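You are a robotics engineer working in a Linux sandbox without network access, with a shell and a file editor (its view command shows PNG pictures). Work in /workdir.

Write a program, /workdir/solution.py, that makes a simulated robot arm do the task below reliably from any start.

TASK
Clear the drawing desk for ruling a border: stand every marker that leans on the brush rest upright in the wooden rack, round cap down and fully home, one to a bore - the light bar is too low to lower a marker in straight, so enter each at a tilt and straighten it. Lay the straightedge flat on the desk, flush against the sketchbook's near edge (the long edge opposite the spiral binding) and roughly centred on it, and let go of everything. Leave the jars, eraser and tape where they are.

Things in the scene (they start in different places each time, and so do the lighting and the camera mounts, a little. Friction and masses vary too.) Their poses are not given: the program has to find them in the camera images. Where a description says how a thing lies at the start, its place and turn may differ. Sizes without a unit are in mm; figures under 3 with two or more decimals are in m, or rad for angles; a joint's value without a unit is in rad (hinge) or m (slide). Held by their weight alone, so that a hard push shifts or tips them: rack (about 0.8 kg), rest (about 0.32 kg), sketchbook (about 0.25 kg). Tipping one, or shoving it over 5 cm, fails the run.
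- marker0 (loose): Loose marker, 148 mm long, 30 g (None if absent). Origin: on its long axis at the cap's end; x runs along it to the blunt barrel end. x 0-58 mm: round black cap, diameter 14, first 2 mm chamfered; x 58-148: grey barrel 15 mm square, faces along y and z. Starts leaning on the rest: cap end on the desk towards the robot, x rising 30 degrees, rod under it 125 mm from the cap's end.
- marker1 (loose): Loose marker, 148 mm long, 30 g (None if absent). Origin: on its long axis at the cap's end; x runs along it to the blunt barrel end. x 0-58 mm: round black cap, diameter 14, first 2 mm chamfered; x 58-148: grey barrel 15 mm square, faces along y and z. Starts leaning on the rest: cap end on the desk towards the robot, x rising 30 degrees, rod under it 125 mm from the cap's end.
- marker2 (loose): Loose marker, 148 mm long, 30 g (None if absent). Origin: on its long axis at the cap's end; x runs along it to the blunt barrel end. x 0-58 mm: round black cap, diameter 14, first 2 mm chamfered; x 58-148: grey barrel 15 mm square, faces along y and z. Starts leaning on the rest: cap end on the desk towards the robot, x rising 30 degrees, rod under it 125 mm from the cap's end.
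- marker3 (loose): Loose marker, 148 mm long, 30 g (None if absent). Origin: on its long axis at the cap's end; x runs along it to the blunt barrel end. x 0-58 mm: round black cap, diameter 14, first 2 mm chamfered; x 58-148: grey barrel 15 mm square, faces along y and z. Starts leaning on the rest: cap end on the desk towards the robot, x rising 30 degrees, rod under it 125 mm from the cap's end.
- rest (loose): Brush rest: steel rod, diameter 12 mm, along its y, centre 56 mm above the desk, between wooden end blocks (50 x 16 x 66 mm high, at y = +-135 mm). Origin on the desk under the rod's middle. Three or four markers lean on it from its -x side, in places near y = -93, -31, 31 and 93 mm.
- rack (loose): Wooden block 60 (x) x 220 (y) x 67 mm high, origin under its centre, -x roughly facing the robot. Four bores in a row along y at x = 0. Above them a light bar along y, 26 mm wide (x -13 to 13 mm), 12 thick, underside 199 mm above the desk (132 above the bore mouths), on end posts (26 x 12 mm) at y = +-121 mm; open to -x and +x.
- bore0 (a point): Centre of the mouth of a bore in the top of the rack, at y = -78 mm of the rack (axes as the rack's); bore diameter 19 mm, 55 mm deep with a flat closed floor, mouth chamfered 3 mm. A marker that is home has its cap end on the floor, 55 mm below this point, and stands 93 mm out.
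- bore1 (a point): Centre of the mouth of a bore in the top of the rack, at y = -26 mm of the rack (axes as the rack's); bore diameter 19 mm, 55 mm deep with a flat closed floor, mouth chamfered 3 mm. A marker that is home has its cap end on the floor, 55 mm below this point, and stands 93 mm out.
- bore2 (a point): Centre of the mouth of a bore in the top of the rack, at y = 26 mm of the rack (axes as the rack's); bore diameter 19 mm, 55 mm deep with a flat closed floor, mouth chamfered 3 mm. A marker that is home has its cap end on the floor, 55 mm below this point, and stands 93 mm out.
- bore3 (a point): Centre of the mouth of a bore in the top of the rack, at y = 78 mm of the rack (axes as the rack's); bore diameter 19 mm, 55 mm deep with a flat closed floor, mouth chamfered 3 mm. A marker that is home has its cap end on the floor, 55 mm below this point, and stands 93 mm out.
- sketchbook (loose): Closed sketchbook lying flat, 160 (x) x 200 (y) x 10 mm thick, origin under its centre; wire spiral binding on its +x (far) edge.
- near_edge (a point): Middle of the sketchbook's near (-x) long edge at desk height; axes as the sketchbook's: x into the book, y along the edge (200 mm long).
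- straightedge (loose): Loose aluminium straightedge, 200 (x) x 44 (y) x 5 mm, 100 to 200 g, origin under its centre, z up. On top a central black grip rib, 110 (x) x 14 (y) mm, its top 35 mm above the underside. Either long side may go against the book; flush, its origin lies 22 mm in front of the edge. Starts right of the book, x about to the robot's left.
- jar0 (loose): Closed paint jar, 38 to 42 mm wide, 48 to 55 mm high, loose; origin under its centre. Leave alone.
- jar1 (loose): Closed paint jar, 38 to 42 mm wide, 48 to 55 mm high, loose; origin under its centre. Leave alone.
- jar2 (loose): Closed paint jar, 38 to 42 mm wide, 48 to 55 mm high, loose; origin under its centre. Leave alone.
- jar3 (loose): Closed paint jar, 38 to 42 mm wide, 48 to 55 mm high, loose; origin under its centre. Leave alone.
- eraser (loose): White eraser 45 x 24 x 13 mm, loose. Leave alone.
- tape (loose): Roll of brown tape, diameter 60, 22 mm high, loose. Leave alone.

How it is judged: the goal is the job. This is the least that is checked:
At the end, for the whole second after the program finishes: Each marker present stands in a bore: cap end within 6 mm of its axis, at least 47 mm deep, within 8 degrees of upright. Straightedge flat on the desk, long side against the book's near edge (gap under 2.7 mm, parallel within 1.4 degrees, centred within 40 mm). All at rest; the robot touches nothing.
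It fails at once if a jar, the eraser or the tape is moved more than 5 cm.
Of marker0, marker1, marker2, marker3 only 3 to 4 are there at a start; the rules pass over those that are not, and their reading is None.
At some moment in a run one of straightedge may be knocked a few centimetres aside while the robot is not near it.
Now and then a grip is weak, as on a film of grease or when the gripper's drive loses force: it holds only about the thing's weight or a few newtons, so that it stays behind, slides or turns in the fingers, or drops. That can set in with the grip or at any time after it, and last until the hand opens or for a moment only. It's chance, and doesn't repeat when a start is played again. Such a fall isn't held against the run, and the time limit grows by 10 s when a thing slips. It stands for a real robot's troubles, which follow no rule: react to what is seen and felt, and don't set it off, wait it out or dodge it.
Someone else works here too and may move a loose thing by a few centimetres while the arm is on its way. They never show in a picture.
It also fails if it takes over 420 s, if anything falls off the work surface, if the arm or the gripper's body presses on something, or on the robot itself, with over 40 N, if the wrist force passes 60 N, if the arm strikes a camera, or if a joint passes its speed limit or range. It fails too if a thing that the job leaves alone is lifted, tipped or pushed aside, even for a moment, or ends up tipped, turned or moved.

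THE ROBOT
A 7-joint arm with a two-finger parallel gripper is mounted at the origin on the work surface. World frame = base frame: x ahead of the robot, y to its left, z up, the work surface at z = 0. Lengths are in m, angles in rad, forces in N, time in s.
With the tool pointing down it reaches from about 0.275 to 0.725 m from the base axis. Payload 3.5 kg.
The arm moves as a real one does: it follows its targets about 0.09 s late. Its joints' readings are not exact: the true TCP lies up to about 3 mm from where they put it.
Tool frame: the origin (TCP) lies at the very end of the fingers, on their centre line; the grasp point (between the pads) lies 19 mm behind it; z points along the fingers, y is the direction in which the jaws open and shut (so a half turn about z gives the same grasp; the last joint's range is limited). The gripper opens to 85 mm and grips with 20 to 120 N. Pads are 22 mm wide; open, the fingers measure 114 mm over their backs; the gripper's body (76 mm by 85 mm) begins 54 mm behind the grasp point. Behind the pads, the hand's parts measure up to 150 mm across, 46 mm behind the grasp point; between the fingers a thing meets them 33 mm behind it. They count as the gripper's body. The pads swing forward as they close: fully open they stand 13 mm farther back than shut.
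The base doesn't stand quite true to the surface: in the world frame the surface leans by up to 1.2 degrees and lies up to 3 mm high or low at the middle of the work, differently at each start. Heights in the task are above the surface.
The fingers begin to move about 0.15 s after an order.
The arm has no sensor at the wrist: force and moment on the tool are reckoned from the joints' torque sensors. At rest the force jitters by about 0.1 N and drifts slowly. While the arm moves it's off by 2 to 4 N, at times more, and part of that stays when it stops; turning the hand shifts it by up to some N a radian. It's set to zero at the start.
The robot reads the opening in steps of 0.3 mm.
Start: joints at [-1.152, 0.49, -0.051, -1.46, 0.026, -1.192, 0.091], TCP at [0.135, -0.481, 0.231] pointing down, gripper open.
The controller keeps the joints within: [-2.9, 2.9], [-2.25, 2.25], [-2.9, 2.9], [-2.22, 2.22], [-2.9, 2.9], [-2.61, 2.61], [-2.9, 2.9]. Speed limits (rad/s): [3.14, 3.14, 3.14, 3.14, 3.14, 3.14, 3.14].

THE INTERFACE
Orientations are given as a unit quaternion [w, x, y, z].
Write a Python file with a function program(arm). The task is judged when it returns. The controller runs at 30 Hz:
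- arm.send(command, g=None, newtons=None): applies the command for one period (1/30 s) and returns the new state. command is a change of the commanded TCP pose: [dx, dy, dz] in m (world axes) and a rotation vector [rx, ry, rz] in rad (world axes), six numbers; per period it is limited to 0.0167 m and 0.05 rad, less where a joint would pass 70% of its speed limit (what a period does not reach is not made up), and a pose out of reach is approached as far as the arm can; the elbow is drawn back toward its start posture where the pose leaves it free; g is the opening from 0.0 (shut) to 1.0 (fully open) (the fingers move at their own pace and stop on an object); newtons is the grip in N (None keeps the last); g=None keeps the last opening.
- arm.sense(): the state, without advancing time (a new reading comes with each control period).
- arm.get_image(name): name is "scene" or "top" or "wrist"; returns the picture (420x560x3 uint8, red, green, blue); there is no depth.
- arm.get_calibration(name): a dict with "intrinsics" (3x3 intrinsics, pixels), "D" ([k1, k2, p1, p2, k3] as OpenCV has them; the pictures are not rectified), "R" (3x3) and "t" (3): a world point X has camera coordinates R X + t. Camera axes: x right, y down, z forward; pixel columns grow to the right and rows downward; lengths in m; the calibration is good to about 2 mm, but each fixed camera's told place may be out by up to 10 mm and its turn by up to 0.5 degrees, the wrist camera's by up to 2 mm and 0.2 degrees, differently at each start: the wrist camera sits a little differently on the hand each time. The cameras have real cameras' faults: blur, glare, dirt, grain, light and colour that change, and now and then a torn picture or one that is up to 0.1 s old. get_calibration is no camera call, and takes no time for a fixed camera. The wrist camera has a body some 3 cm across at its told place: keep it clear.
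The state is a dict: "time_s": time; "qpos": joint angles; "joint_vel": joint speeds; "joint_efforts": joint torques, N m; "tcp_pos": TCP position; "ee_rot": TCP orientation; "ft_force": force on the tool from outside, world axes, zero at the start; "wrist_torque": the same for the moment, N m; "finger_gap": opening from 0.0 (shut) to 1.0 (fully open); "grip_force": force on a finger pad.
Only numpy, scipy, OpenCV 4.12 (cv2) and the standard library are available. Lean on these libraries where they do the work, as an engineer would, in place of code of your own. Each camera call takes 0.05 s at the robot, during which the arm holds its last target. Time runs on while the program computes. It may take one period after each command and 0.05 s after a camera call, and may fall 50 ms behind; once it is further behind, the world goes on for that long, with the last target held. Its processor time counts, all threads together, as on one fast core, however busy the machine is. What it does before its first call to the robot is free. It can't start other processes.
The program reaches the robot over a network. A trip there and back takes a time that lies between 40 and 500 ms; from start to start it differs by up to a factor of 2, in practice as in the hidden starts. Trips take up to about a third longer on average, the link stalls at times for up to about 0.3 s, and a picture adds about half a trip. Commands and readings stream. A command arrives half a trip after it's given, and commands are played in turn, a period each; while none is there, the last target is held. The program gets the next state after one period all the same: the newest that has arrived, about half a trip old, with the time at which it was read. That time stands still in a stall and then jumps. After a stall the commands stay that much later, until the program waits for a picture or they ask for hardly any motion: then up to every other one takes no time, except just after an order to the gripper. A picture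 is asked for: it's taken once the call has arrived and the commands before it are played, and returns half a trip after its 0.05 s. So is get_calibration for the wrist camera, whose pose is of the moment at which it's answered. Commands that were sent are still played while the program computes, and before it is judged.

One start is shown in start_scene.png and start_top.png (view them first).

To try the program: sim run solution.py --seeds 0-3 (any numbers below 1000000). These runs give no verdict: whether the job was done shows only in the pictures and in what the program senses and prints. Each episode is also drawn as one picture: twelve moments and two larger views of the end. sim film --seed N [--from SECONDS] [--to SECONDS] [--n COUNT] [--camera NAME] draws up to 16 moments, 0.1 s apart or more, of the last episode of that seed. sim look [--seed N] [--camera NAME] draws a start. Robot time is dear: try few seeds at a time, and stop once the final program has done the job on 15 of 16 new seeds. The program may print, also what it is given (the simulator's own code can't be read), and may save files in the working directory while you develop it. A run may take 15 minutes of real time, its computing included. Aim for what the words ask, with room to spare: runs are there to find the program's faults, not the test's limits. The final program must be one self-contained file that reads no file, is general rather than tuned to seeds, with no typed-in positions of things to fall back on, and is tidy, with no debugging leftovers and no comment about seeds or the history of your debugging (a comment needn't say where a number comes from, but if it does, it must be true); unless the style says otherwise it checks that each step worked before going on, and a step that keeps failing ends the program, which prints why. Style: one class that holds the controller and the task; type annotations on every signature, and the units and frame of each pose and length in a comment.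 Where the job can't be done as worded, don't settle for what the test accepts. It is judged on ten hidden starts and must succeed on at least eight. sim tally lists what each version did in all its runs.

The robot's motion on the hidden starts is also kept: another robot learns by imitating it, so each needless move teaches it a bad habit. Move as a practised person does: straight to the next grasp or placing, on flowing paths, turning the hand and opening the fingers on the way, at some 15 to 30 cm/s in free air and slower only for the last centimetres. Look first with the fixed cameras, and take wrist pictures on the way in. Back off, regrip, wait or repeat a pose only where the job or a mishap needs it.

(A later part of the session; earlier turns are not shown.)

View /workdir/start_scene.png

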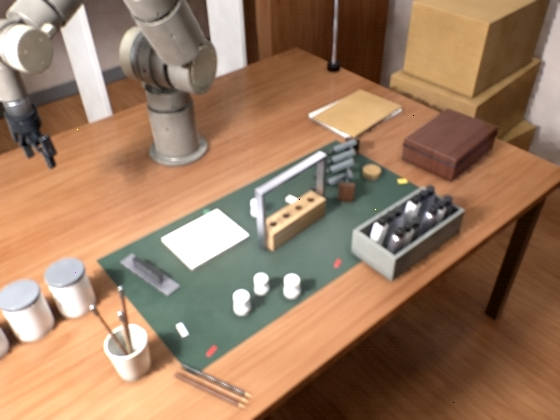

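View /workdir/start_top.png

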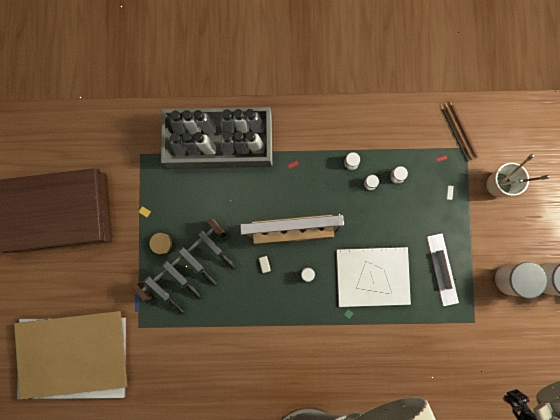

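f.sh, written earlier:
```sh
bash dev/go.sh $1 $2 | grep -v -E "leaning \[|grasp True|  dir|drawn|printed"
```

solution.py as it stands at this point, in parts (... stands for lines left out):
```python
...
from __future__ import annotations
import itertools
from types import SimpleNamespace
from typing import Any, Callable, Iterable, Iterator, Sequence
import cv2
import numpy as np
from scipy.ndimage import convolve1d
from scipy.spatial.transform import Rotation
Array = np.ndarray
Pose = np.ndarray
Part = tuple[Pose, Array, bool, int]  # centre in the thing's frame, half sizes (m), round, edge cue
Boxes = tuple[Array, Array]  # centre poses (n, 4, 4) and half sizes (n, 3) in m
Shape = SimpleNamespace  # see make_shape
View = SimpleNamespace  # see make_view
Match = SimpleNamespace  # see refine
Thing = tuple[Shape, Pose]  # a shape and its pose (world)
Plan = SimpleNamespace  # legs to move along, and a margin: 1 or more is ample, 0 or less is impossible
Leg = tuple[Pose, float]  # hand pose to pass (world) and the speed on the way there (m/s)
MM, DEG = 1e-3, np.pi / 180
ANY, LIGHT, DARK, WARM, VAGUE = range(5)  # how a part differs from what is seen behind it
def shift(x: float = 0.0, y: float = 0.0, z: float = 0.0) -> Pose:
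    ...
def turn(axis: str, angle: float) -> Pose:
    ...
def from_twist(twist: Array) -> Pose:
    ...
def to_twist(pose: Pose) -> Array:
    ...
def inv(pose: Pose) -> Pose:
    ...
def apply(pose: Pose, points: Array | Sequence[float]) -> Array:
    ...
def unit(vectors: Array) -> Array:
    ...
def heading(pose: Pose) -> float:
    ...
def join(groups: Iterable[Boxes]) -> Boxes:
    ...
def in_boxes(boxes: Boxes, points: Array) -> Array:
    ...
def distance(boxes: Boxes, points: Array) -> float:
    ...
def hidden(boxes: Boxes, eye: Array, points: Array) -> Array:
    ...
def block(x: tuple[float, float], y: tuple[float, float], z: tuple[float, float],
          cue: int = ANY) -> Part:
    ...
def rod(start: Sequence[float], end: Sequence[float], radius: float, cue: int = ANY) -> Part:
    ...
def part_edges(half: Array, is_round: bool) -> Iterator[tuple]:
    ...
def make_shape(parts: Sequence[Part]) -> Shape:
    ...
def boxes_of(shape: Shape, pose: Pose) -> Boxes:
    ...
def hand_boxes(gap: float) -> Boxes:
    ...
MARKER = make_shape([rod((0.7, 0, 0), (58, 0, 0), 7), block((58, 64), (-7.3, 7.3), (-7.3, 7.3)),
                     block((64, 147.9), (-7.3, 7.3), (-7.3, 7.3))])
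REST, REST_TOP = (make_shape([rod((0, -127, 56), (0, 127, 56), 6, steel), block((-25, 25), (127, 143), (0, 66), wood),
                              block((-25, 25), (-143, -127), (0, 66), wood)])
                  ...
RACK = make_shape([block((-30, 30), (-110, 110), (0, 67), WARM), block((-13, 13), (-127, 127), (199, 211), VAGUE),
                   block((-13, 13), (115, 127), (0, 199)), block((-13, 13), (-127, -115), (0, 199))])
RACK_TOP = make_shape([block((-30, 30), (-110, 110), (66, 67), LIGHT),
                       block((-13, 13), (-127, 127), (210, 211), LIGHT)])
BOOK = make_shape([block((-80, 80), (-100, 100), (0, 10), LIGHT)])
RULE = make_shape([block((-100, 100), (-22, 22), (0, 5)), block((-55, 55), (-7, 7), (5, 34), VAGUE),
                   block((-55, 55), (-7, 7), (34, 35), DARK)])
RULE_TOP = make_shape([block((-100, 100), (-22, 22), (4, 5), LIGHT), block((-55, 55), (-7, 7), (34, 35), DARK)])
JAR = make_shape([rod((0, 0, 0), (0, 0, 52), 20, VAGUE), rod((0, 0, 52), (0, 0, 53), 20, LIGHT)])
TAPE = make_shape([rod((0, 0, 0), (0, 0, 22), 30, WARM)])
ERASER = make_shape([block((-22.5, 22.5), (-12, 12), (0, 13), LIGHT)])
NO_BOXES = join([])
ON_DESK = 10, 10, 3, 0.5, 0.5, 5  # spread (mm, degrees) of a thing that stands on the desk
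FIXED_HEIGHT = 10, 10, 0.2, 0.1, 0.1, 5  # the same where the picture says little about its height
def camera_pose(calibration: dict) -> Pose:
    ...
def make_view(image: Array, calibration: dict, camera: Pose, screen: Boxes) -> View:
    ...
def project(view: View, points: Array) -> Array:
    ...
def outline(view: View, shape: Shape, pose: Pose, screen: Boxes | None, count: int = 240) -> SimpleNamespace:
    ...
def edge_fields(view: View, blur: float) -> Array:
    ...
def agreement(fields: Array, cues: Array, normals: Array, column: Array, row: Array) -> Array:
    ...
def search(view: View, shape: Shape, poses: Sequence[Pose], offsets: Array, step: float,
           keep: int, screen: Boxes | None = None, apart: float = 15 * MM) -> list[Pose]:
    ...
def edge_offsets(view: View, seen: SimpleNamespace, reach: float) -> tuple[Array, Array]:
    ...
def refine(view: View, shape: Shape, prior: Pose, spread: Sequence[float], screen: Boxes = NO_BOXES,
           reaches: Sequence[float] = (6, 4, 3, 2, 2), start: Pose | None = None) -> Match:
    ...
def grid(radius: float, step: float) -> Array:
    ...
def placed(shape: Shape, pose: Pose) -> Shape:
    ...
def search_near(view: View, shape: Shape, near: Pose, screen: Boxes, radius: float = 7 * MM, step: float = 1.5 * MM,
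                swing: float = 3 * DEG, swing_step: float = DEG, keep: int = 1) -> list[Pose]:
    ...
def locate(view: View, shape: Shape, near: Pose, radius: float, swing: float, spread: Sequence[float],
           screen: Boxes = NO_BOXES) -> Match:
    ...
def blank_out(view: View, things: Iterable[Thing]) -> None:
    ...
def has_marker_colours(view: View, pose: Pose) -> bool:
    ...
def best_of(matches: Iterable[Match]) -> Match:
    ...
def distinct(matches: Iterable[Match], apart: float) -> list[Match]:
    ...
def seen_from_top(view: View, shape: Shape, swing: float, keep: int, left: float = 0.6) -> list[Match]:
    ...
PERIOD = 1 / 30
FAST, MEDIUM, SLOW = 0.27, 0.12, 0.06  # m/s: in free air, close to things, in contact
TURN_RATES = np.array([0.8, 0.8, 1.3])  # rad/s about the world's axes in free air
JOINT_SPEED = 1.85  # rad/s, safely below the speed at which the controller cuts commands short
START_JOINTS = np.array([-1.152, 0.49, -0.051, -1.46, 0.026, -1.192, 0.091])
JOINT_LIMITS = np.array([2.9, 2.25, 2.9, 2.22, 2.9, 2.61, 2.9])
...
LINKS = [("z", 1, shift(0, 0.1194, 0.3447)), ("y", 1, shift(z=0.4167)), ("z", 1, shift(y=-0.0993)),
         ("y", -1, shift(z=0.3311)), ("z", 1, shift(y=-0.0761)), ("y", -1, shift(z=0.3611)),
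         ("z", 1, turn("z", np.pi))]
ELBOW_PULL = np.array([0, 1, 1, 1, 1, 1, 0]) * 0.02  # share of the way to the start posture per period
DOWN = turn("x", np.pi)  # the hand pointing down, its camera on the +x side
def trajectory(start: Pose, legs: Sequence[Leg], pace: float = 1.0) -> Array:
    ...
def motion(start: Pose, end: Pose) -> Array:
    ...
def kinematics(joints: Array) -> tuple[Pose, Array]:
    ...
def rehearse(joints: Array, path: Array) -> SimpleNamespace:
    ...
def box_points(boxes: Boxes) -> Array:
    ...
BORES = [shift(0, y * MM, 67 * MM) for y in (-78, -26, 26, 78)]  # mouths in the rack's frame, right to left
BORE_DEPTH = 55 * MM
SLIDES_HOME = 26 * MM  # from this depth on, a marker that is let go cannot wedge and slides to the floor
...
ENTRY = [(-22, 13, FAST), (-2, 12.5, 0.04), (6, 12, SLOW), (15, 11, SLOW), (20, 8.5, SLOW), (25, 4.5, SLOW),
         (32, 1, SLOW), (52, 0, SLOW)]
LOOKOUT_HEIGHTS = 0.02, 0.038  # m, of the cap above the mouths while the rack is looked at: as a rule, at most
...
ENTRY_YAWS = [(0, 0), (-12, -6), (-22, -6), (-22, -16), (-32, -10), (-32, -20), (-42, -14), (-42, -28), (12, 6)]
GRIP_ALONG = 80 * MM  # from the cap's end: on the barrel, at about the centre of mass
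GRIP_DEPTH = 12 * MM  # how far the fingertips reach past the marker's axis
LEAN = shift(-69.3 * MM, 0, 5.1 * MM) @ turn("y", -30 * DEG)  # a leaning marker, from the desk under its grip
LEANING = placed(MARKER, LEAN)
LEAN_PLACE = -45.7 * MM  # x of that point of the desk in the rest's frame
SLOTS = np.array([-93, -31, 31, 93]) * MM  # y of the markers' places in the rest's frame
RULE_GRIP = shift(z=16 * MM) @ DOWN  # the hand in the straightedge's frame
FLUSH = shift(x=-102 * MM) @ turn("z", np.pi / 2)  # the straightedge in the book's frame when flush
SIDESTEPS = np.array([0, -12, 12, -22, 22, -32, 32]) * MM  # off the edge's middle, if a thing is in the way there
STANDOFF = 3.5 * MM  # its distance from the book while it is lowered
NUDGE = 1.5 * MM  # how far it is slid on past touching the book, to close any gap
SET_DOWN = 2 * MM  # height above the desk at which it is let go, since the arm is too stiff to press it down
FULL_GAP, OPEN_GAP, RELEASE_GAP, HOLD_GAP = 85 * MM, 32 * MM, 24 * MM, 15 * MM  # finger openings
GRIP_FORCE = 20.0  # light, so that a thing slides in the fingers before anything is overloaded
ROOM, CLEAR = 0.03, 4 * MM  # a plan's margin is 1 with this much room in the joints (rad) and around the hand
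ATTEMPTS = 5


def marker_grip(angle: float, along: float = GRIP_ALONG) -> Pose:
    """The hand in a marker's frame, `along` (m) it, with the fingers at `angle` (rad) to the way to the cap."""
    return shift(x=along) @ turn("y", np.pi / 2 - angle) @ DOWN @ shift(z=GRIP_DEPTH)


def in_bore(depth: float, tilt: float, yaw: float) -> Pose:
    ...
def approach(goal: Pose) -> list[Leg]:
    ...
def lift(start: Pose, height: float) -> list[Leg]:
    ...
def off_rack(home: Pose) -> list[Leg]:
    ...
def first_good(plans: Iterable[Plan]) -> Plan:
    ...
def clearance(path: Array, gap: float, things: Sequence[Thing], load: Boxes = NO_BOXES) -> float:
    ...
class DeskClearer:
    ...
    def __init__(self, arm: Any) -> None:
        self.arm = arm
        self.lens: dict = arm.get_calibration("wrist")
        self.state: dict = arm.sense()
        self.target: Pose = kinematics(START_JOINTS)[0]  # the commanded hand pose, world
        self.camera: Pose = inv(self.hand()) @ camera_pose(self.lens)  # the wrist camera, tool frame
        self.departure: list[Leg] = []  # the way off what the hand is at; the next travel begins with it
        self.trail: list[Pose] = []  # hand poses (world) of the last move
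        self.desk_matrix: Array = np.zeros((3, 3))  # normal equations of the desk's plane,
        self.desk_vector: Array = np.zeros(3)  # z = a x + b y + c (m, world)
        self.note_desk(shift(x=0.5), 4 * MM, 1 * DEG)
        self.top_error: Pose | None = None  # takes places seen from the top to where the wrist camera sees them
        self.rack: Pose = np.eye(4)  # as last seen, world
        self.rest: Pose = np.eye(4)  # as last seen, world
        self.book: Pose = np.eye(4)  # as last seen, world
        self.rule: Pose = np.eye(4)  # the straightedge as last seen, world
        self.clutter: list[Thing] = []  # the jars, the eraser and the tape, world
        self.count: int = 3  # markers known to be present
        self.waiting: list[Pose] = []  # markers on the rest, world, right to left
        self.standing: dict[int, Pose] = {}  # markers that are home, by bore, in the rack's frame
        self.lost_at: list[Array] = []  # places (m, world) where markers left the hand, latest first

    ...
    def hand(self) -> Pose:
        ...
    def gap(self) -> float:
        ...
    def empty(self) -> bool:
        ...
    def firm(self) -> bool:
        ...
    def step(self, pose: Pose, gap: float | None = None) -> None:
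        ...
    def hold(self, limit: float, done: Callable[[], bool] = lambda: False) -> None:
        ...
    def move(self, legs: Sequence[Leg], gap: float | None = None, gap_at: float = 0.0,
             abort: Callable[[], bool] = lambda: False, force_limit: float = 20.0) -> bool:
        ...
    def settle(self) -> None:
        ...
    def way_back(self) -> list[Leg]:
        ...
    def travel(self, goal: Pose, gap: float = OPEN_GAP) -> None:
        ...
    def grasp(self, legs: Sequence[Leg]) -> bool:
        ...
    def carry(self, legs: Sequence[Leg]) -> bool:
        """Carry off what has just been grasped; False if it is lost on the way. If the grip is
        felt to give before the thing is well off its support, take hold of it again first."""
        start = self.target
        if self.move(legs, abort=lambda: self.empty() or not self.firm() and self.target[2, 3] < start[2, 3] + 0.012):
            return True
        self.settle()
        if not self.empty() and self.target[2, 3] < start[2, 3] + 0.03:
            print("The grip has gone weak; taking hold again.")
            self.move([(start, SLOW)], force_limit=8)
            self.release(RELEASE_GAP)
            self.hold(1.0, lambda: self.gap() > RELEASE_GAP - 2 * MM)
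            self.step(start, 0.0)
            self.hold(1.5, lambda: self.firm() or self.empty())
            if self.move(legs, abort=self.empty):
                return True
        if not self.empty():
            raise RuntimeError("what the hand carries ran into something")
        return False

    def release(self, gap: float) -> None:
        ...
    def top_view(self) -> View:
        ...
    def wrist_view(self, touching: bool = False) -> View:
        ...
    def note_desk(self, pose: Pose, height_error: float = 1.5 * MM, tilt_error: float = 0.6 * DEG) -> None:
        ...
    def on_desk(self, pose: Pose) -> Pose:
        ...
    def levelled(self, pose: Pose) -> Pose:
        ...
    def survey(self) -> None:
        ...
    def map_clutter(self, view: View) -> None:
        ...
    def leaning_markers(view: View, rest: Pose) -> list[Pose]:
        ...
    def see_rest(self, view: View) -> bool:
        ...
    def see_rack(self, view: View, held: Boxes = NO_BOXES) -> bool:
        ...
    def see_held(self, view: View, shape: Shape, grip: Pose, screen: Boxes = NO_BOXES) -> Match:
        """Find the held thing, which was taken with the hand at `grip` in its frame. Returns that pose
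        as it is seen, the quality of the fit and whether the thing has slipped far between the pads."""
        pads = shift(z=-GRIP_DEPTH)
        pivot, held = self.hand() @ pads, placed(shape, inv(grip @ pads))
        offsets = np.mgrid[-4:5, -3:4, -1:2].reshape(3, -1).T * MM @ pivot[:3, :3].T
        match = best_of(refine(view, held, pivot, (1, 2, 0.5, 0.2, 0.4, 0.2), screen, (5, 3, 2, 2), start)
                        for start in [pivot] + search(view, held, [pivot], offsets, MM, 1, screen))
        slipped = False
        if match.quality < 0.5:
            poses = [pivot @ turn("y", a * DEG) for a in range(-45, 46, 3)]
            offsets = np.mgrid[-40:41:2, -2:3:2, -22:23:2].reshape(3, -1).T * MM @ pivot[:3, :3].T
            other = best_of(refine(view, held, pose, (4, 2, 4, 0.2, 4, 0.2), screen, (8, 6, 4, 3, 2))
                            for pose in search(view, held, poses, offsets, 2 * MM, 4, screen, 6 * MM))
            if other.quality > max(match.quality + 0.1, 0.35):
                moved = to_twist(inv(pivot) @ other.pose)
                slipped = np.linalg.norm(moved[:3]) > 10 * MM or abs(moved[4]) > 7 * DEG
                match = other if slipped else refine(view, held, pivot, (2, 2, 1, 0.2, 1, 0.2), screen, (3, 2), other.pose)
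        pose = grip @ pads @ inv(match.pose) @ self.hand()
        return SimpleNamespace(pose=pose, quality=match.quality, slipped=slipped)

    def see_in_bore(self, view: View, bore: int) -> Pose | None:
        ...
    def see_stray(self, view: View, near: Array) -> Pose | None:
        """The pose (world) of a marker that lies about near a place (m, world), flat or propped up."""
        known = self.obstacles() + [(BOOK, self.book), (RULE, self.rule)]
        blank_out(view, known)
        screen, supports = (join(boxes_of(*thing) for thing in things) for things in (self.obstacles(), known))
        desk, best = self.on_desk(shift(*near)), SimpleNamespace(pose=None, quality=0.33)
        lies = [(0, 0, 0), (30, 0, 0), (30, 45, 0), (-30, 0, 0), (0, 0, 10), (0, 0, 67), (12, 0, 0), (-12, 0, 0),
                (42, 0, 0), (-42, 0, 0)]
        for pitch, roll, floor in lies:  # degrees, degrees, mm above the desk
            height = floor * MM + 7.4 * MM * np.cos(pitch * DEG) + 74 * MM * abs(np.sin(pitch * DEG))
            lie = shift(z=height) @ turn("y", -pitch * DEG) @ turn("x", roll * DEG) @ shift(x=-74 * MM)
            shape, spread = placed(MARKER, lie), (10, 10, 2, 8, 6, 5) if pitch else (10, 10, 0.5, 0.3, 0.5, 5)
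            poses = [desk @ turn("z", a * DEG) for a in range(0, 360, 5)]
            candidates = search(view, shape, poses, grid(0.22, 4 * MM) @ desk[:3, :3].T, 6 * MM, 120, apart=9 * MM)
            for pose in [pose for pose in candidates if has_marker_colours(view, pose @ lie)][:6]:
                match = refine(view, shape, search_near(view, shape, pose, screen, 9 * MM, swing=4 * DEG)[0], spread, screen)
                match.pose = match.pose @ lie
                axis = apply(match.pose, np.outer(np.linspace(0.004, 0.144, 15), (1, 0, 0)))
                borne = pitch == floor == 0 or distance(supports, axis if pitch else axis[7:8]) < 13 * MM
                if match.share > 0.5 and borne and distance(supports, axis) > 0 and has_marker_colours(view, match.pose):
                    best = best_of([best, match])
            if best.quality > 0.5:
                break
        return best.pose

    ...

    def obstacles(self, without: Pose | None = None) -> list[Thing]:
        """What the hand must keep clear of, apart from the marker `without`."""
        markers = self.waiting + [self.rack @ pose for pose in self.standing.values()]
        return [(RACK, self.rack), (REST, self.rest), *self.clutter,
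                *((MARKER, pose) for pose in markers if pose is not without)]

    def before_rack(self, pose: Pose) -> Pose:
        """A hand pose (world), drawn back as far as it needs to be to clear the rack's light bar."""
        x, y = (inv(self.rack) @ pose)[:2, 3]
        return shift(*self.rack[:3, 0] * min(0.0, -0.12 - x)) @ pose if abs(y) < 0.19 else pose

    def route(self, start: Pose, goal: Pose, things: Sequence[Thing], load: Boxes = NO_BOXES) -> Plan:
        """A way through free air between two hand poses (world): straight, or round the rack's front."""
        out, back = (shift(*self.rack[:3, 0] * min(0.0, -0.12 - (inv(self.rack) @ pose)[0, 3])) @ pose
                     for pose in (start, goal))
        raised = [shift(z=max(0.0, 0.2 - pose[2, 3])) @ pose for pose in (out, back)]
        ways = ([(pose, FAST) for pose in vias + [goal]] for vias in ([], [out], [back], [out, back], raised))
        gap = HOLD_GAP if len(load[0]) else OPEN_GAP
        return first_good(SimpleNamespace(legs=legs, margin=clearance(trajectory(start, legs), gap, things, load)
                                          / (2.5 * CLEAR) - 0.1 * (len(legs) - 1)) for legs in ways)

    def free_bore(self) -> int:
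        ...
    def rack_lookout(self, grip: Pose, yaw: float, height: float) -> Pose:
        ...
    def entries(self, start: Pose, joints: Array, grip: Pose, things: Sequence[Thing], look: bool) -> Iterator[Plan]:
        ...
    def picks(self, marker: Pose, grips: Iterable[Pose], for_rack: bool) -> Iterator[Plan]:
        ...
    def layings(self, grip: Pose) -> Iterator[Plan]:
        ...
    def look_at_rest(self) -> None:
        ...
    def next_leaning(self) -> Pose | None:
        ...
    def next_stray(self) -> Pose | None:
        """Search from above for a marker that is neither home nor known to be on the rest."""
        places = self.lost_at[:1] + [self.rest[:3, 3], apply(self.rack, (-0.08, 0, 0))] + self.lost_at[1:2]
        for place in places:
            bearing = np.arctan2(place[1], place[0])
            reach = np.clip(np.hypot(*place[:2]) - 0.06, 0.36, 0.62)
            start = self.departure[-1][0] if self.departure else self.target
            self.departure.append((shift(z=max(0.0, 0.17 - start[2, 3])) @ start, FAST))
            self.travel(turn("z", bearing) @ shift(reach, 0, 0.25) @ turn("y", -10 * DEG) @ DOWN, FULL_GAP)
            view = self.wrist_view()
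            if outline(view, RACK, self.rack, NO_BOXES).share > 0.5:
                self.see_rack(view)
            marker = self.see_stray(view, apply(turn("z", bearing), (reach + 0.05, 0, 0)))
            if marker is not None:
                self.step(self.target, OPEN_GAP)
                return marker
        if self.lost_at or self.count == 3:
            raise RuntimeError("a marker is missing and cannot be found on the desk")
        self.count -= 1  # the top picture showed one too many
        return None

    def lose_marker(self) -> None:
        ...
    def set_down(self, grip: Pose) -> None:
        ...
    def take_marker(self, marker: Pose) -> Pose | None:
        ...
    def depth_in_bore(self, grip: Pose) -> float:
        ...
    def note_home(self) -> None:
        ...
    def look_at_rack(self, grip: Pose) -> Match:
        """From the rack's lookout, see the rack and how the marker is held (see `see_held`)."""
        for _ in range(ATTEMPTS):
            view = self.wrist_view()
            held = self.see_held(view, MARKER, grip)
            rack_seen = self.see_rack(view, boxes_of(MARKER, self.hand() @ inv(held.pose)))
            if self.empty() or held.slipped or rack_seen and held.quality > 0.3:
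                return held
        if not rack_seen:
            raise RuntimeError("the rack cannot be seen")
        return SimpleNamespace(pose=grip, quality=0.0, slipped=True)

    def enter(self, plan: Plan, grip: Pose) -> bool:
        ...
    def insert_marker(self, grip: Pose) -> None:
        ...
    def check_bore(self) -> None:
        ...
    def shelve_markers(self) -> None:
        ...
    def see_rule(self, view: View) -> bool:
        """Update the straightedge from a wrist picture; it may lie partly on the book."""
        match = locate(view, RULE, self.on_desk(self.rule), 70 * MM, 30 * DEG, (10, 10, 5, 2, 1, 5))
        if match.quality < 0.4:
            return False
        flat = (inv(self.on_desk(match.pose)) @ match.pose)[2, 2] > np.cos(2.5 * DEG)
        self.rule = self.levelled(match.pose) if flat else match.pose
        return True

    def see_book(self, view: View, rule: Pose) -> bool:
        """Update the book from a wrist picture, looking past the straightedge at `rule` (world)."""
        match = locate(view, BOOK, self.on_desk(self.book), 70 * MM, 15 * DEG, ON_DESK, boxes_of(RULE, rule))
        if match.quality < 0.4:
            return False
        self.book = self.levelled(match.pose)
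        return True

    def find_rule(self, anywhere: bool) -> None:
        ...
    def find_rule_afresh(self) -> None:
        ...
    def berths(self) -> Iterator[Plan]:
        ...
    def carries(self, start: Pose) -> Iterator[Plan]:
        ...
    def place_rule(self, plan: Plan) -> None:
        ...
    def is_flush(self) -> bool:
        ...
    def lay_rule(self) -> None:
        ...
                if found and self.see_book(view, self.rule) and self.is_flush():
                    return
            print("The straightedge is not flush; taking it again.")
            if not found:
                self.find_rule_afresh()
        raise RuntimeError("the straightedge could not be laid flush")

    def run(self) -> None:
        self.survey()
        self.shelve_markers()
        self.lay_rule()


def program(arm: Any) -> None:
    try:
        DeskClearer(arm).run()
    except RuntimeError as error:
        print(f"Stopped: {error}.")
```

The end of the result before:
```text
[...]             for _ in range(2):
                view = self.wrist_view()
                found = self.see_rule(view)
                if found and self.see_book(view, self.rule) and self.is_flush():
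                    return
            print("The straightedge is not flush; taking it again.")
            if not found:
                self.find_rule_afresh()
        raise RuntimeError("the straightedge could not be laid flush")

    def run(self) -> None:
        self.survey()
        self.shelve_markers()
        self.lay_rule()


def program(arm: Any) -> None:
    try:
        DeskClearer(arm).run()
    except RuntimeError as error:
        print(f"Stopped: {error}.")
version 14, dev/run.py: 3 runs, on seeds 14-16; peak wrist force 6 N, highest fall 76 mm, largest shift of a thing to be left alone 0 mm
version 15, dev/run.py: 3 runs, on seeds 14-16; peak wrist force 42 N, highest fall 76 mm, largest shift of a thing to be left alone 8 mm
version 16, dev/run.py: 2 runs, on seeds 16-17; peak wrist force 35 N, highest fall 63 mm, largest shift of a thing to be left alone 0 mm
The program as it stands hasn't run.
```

```bash
cd /workdir && export OMP_NUM_THREADS=1 OPENBLAS_NUM_THREADS=1; cat > dev/e39.py <<'E'
exec(open('dev/ed.py').read())
rep('''                match = other if slipped else refine(view, held, pivot, (2, 2, 1, 0.2, 1, 0.2), screen, (3, 2), other.pose)
''','''                match = other
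                if not slipped:  # a small shift is vague along the line of sight: lean on the planned grip
                    match = refine(view, held, pivot, (2, 2, 1, 0.2, 1, 0.2), screen, (3, 2), other.pose)
''')
rep('''                match = refine(view, shape, search_near(view, shape, pose, screen, 9 * MM, swing=4 * DEG)[0], spread, screen)
''','''                start = search_near(view, shape, pose, screen, 9 * MM, swing=4 * DEG)[0]
                match = refine(view, shape, start, spread, screen)
''')
rep('''                borne = pitch == floor == 0 or distance(supports, axis if pitch else axis[7:8]) < 13 * MM
                if match.share > 0.5 and borne and distance(supports, axis) > 0 and has_marker_colours(view, match.pose):
''','''                borne = pitch == floor == 0 or distance(supports, axis if pitch else axis[7:8]) < 13 * MM
                possible = borne and distance(supports, axis) > 0
                if possible and match.share > 0.5 and has_marker_colours(view, match.pose):
''')
rep('''    def before_rack(self, pose: Pose) -> Pose:
        """A hand pose (world), drawn back as far as it needs to be to clear the rack's light bar."""''','''    def before_rack(self, pose: Pose, width: float = 0.19) -> Pose:
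        """A hand pose (world), drawn back from the light bar if it is within `width` (m) of the rack's middle."""''')
rep("if abs(y) < 0.19 else pose","if abs(y) < width else pose")
between("        out, back = (shift(*self.rack[:3, 0]","        raised = [","        out, back = self.before_rack(start, np.inf), self.before_rack(goal, np.inf)\n")
rep("self.count: int = 3  #","self.count: int = FEWEST_MARKERS  #")
rep("self.count == 3","self.count == FEWEST_MARKERS")
rep("ATTEMPTS = 5\n","FEWEST_MARKERS = 3\nATTEMPTS = 5\n")
rep('''(10, 10, 5, 2, 1, 5))
        if match.quality < 0.4:''','''(10, 10, 5, 2, 1, 5))
        if match.quality < 0.52:''')
rep('''boxes_of(RULE, rule))
        if match.quality < 0.4:''','''boxes_of(RULE, rule))
        if match.quality < 0.45 or match.share < 0.2:''')
rep('''    def run(self) -> None:
        self.survey()
        self.shelve_markers()
        self.lay_rule()
''','''    def run(self) -> None:
        """Do the whole task."""
        self.survey()
        self.shelve_markers()
        self.lay_rule()
        print(f"Done: {len(self.standing)} markers are home and the straightedge lies against the sketchbook.")
''')
rep("if self.move(legs, abort=lambda: self.empty() or not self.firm() and self.target[2, 3] < start[2, 3] + 0.012):","if self.move(legs, abort=lambda: self.empty() or (not self.firm() and self.target[2, 3] < start[2, 3] + 0.012)):")
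rep("held.slipped or rack_seen and held.quality > 0.3:","held.slipped or (rack_seen and held.quality > 0.3):")
rep("STANDOFF = 3.5 * MM  # its distance","STANDOFF = 3.5 * MM  # the straightedge's distance")
save()
E
python3 dev/e39.py; awk 'length>120{print NR": "length}' solution.py; sim run solution.py --seeds 100-103
```

```text
seed 100: ran (79.12 s, 7.0 s of it while the program computed)
  peaks (forces smoothed over 0.04 s; joint_speed as a share of its limit): {'wrist_N': 11.49, 'joint_speed': 0.56}; upsets: ['straightedge knocked at 19.3 s']
  printed:
    A marker has slipped out of the fingers.
    Laying a marker down for a new grip.
    Done: 4 markers are home and the straightedge lies against the sketchbook.
seed 101: ran (72.03 s, 5.32 s of it while the program computed)
  peaks (forces smoothed over 0.04 s; joint_speed as a share of its limit): {'wrist_N': 11.36, 'joint_speed': 0.55}; upsets: ['straightedge knocked at 32.3 s']
  printed:
    The grip has gone weak; taking hold again.
    The straightedge is not flush; taking it again.
    Done: 4 markers are home and the straightedge lies against the sketchbook.
seed 102: ran (58.86 s, 5.36 s of it while the program computed)
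  peaks (forces smoothed over 0.04 s; joint_speed as a share of its limit): {'wrist_N': 6.22, 'joint_speed': 0.56}; upsets: ['rack was moved 26 mm at 6.4 s']
  printed:
    A marker has not gone into its bore; backing out.
    Done: 3 markers are home and the straightedge lies against the sketchbook.
seed 103: ran (64.7 s, 5.03 s of it while the program computed)
  peaks (forces smoothed over 0.04 s; joint_speed as a share of its limit): {'wrist_N': 6.55, 'joint_speed': 0.58}; upsets: ['rack was moved 18 mm at 6.3 s', 'straightedge knocked at 35.3 s']
  printed:
    Done: 4 markers are home and the straightedge lies against the sketchbook.
seed 100 drawn, picture: /workdir/pics/film_61_100.png
seed 101 drawn, picture: /workdir/pics/film_61_101.png
seed 102 drawn, picture: /workdir/pics/film_61_102.png
seed 103 drawn, picture: /workdir/pics/film_61_103.png
4 run
```

View /workdir/pics/film_61_102.png

```bash
cd /workdir && sim tally | tail -2; python3 -c "
import cv2;print(cv2.imread('pics/film_61_102.png').shape)"
```

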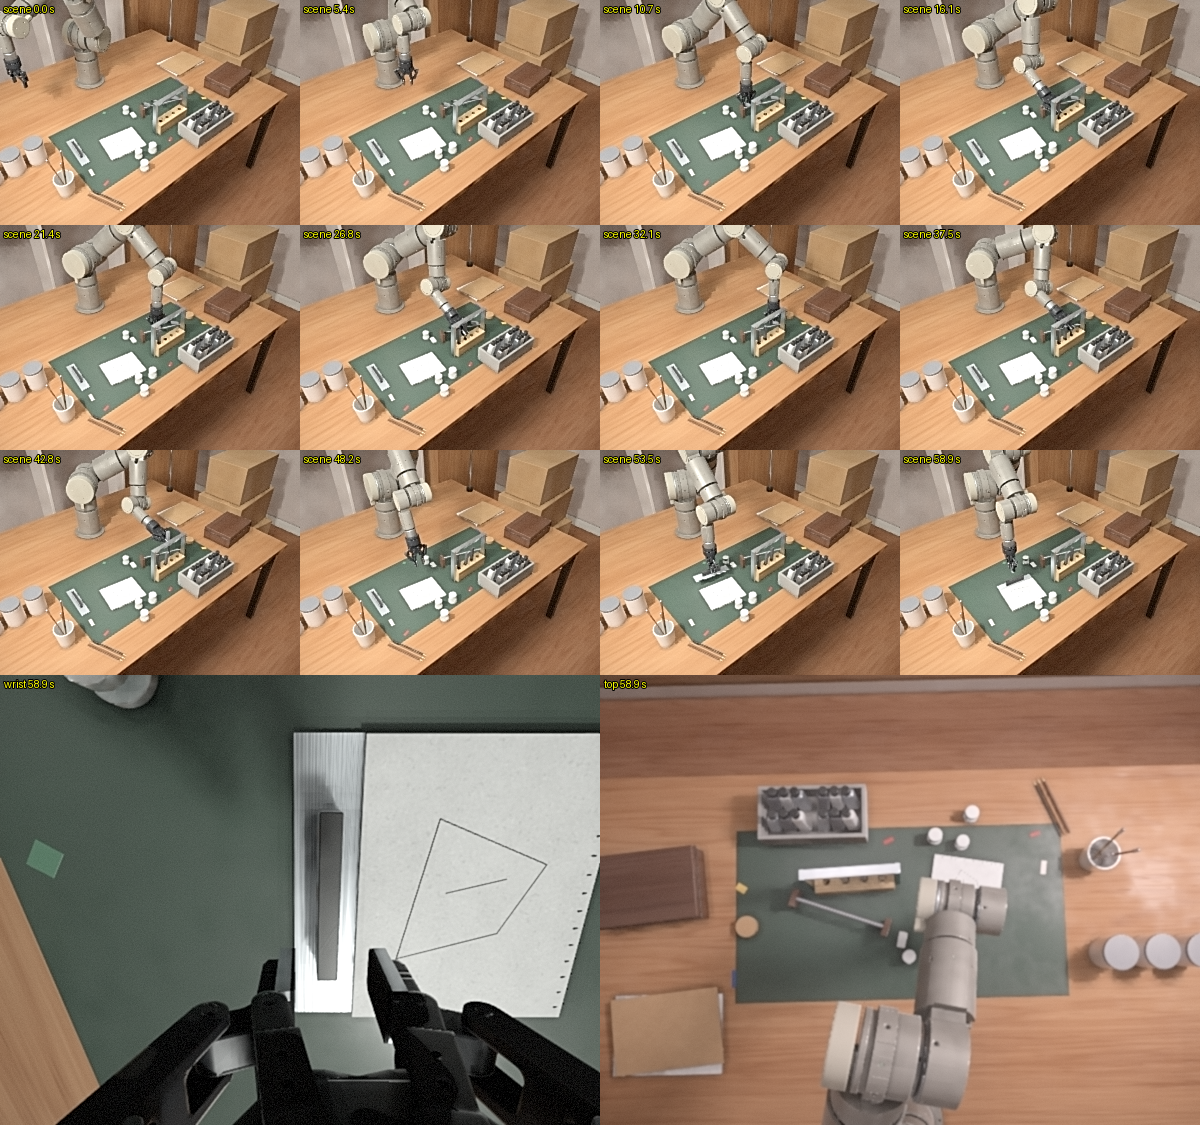

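```text
version 16, dev/run.py: 2 runs, on seeds 16-17; peak wrist force 35 N, highest fall 63 mm, largest shift of a thing to be left alone 0 mm
version 17, solution.py as it stands: 4 runs, on seeds 100-103; peak wrist force 12 N, highest fall 4 mm, largest shift of a thing to be left alone 0 mm
(1125, 1200, 3)
```

```bash
cd /workdir && export OMP_NUM_THREADS=1 OPENBLAS_NUM_THREADS=1; bash dev/f.sh 100-102 | cut -c1-170
```

```text
seed 100: ran (76.56 s, 6.56 s of it while the program computed)
  peaks (forces smoothed over 0.04 s; joint_speed as a share of its limit): {'wrist_N': 10.41, 'joint_speed': 0.56}; upsets: ['straightedge knocked at 19.3 s']
      13.0 v4 held SLIP [  7.2  -1.5 -12.9  -0.1   1.6  -0.1] [0.33 0.33 0.08 0.46 0.45 0.45]
      13.0 v4 rack True [-1.6 -5.4  0.  -0.2  0.3 -0.5] [0.72 0.58 0.52 0.73 0.73 0.4  0.56]
    Laying a marker down for a new grip.
      19.5 v5 stray (array([ 0.376, -0.099,  0.01 ]), array([ 0.965, -0.263, -0.001])) 
      26.7 v6 held  [ 1.9  0.7  0.   0.  -0.2  0. ] [0.33 0.49 0.57 0.49 0.16 0.44]
      26.7 v6 rack True [ 1.1  0.4  1.3 -0.1 -0.2 -0.1] [0.71 0.51 0.53 0.71 0.71 0.71 0.71]
      30.1 v7 held  [0.3 0.4 0.2 0.  0.1 0.1] [0.5 0.5]
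      30.3 v7 enter True cap [0.  0.2 2.5] F [-2. -1. -1.] [1. 2. 2.] end [ -0.   -0.1 -46.1] [ 0. -1. -0.] yaw 0
      36.8 v8 move True dF [ 4.1  3.5 15. ] gap 14.4
      37.4 v9 held  [ 1.4  0.3  0.2  0.  -0.2  0.1] [0.4  0.54]
      37.4 v9 rack True [-0.2  0.6 -0.2  0.2  0.2  0.1] [0.66 0.33 0.48 0.66 0.66 0.44 0.65]
      40.8 v10 held  [-0.1  0.   0.  -0.  -0.2 -0. ] [0.51 0.51]
      41.0 v10 enter True cap [0.1 0.  2.9] F [-1. -2. -0.] [2. 1. 4.] end [  0.5  -0.1 -41. ] [ 1. -0.  1.] yaw 0
      48.2 v12 held  [1.1 0.1 0.4 0.  0.1 0.1] [0.48 0.49 0.08 0.52 0.47 0.05]
      48.2 v12 rack True [ 0.1  1.2  0.2  0.4 -0.1  0.1] [0.65 0.27 0.55 0.66 0.68 0.67 0.66]
      51.6 v13 held  [-0.2  0.   0.  -0.1 -0.2 -0.1] [0.5 0.5]
      51.9 v13 enter True cap [0.1 0.5 2.5] F [-2. -2. -1.] [ 1. -0.  1.] end [ -0.2   0.3 -47.8] [-1. -2. -0.] yaw 0
      59.2 v15 held  [0.5 0.  0.5 0.1 0.4 0.1] [0.54 0.54]
      59.2 v15 rack True [ 0.4  0.6 -0.2 -0.1  0.1  0.2] [0.73 0.33 0.7  0.73 0.73 0.73 0.73]
      62.5 v16 held  [-0.1 -0.   0.  -0.  -0.1  0. ] [0.57 0.57]
      62.8 v16 enter True cap [0.  0.  2.3] F [-2. -1.  0.] [1. 2. 2.] end [ -0.1   0.5 -47.3] [1. 0. 1.] yaw 0
      71.0 v18 move True dF [ 3.5  3.7 14.5] gap 13.5
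      71.6 v19 held  [ 1.3  0.4 -0.5 -0.   0.1 -0.1] [0.89 0.89]
      74.9 v20 flush True [-1.1 -0.3  1.2  1. ] [0.85 0.56 0.85 0.85 0.85 0.85 0.71 0.97 0.55 0.97 0.84 0.74 0.69 0.97]
    Done: 4 markers are home and the straightedge lies against the sketchbook.
      74.9 v20 DONE track [ 0.1  0.1 -0.2] [0.3 0.5 0.7]
seed 101: ran (63.66 s, 4.53 s of it while the program computed)
  peaks (forces smoothed over 0.04 s; joint_speed as a share of its limit): {'wrist_N': 5.3, 'joint_speed': 0.56}; upsets: ['straightedge knocked at 32.3 s']
      13.1 v4 held  [ 0.1  0.3 -0.4  0.1 -0.1  0. ] [0.55 0.55]
      13.1 v4 rack True [ 1.6 -7.8  4.4 -0.2 -0.7 -0.3] [0.68 0.31 0.7  0.68 0.75 0.74 0.33]
      16.3 v5 held  [ 0.1  0.1  0.1 -0.1 -0.3 -0.1] [0.69 0.69]
      16.5 v5 enter True cap [0.3 0.8 2.2] F [-2. -2.  0.] [ 1. -0.  2.] end [ -0.    0.4 -49.1] [ 0. -1.  1.] yaw 0
      23.4 v7 held  [-0.6  0.8 -2.4  0.1 -0.   0. ] [0.38 0.39 0.58 0.46 0.49 0.48 0.44]
      23.4 v7 rack True [-1.1 -0.4 -1.2 -0.5 -0.2 -0.2] [0.65 0.36 0.55 0.47 0.63 0.64 0.64]
      26.8 v8 held  [-0.1 -0.1 -0.3  0.1  0.1 -0. ] [0.67 0.67]
      27.0 v8 enter True cap [0.1 0.3 1.3] F [-0. -1. -1.] [2. 2. 2.] end [ -0.3   0.3 -49.5] [ 1.  0. -0.] yaw 0
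      34.3 v10 held  [ 0.4 -0.1  0.   0.  -0.2  0.1] [0.65 0.64]
      34.3 v10 rack True [ 0.8 -0.4  0.7  0.4 -0.1  0.1] [0.66 0.3  0.51 0.59 0.64 0.65 0.66]
      37.5 v11 held  [-0.   0.1  0.1 -0.  -0.3 -0.1] [0.63 0.62]
      37.8 v11 enter True cap [0.  0.1 2.3] F [-1. -0. -2.] [2. 3. 0.] end [ -0.2   0.  -50.2] [ 1.  1. -1.] yaw 0
      44.8 v13 held  [ 0.4 -0.   0.   0.1  0.   0.1] [0.62 0.62]
      44.8 v13 rack True [ 0.3  0.5 -0.7 -0.2  0.4 -0.1] [0.68 0.4  0.64 0.68 0.67 0.66 0.68]
      48.1 v14 held  [-1.4 -0.1  0.  -0.1 -0.2 -0. ] [0.62 0.65]
      48.3 v14 enter True cap [-0.1 -0.1  2.4] F [-1. -1.  0.] [2. 1. 3.] end [ -0.2   0.1 -48.9] [ 2. -0.  1.] yaw 0
      54.4 v16 move False dF [ 2.4  3.8 16.6] gap 13.8
    The grip has gone weak; taking hold again.
      58.9 v17 held  [-0.2  0.1  0.3  0.  -0.7  0. ] [0.82 0.82]
      62.0 v18 flush True [-0.8 -0.5  0.5 -0.6] [0.81 0.51 0.81 0.81 0.82 0.81 0.77 0.85 0.61 0.65 0.85 0.95 0.85 0.96]
    Done: 4 markers are home and the straightedge lies against the sketchbook.
      62.0 v18 DONE track [0.3 0.2 0.1] [0.5 0.7 0.8]
seed 102: ran (51.92 s, 4.62 s of it while the program computed)
  peaks (forces smoothed over 0.04 s; joint_speed as a share of its limit): {'wrist_N': 9.46, 'joint_speed': 0.56}; upsets: ['rack was moved 26 mm at 6.3 s']
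      13.1 v4 held  [-0.1  0.8 -2.   0.1 -0.6  0.1] [0.36 0.43 0.12 0.14 0.4  0.54 0.53]
      13.1 v4 rack True [-23.2   5.6   3.9   0.3  -0.6  -0.3] [0.73 0.62 0.52 0.57 0.73 0.72 0.03]
      16.5 v5 held  [ 0.4 -0.1  0.3 -0.1 -0.3 -0.1] [0.64 0.64]
      16.7 v5 enter True cap [0.2 0.3 1.9] F [-1. -2. -0.] [4. 0. 3.] end [  0.2  -0.1 -44.3] [ 1. -1.  0.] yaw 0
      23.1 v6 move True dF [ 3.6  2.5 13.4] gap 14.4
      23.8 v7 held  [ 1.2  0.5  0.3 -0.  -0.3  0. ] [0.52 0.53]
      23.8 v7 rack True [ 0.5 -1.   1.5  0.1  0.2  0. ] [0.66 0.33 0.5  0.54 0.65 0.65 0.66]
      27.1 v8 held  [-0.   0.   0.2 -0.  -0.3 -0. ] [0.58 0.58]
      27.4 v8 enter True cap [0.1 0.  2.6] F [-1. -1. -0.] [2. 1. 3.] end [  0.2   0.1 -44. ] [-0.  1.  1.] yaw 0
      34.5 v10 resync [ 1.397  3.063  1.656  5.392 -1.91   3.351] [ 0.961  1.059 -0.578 -2.037  0.316  0.736  0.513]
      34.5 v10 held  [-0.  -0.2  0.8  0.   0.3  0.2] [0.41 0.42 0.46 0.48 0.47 0.15]
      34.5 v10 rack True [ 0.1  0.3  0.8 -0.1 -0.3 -0.3] [0.48 0.21 0.48 0.49 0.57 0.57 0.57]
      38.0 v11 held  [ 0.   0.1  0.2 -0.  -0.1 -0. ] [0.36 0.35 0.09 0.08 0.37 0.08]
      38.3 v11 enter True cap [ 0.  -0.3  1.5] F [-1. -1. -0.] [4. 1. 5.] end [ -0.3  -0.6 -45.6] [-1. -1.  1.] yaw 0
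      46.4 v13 move True dF [ 2.8  4.6 12.1] gap 13.5
      47.0 v14 held  [ 2.   0.6 -0.4 -0.   0.  -0. ] [0.53 0.84]
      50.2 v15 flush True [-0.9 -1.   0.9 -2.6] [0.89 0.55 0.89 0.89 0.89 0.67 0.88 0.82 0.56 0.8  0.81 0.82 0.72 0.88]
    Done: 3 markers are home and the straightedge lies against the sketchbook.
      50.2 v15 DONE track [0.3 0.4 0.3] [0.6 1.  0.7]
3 run
```

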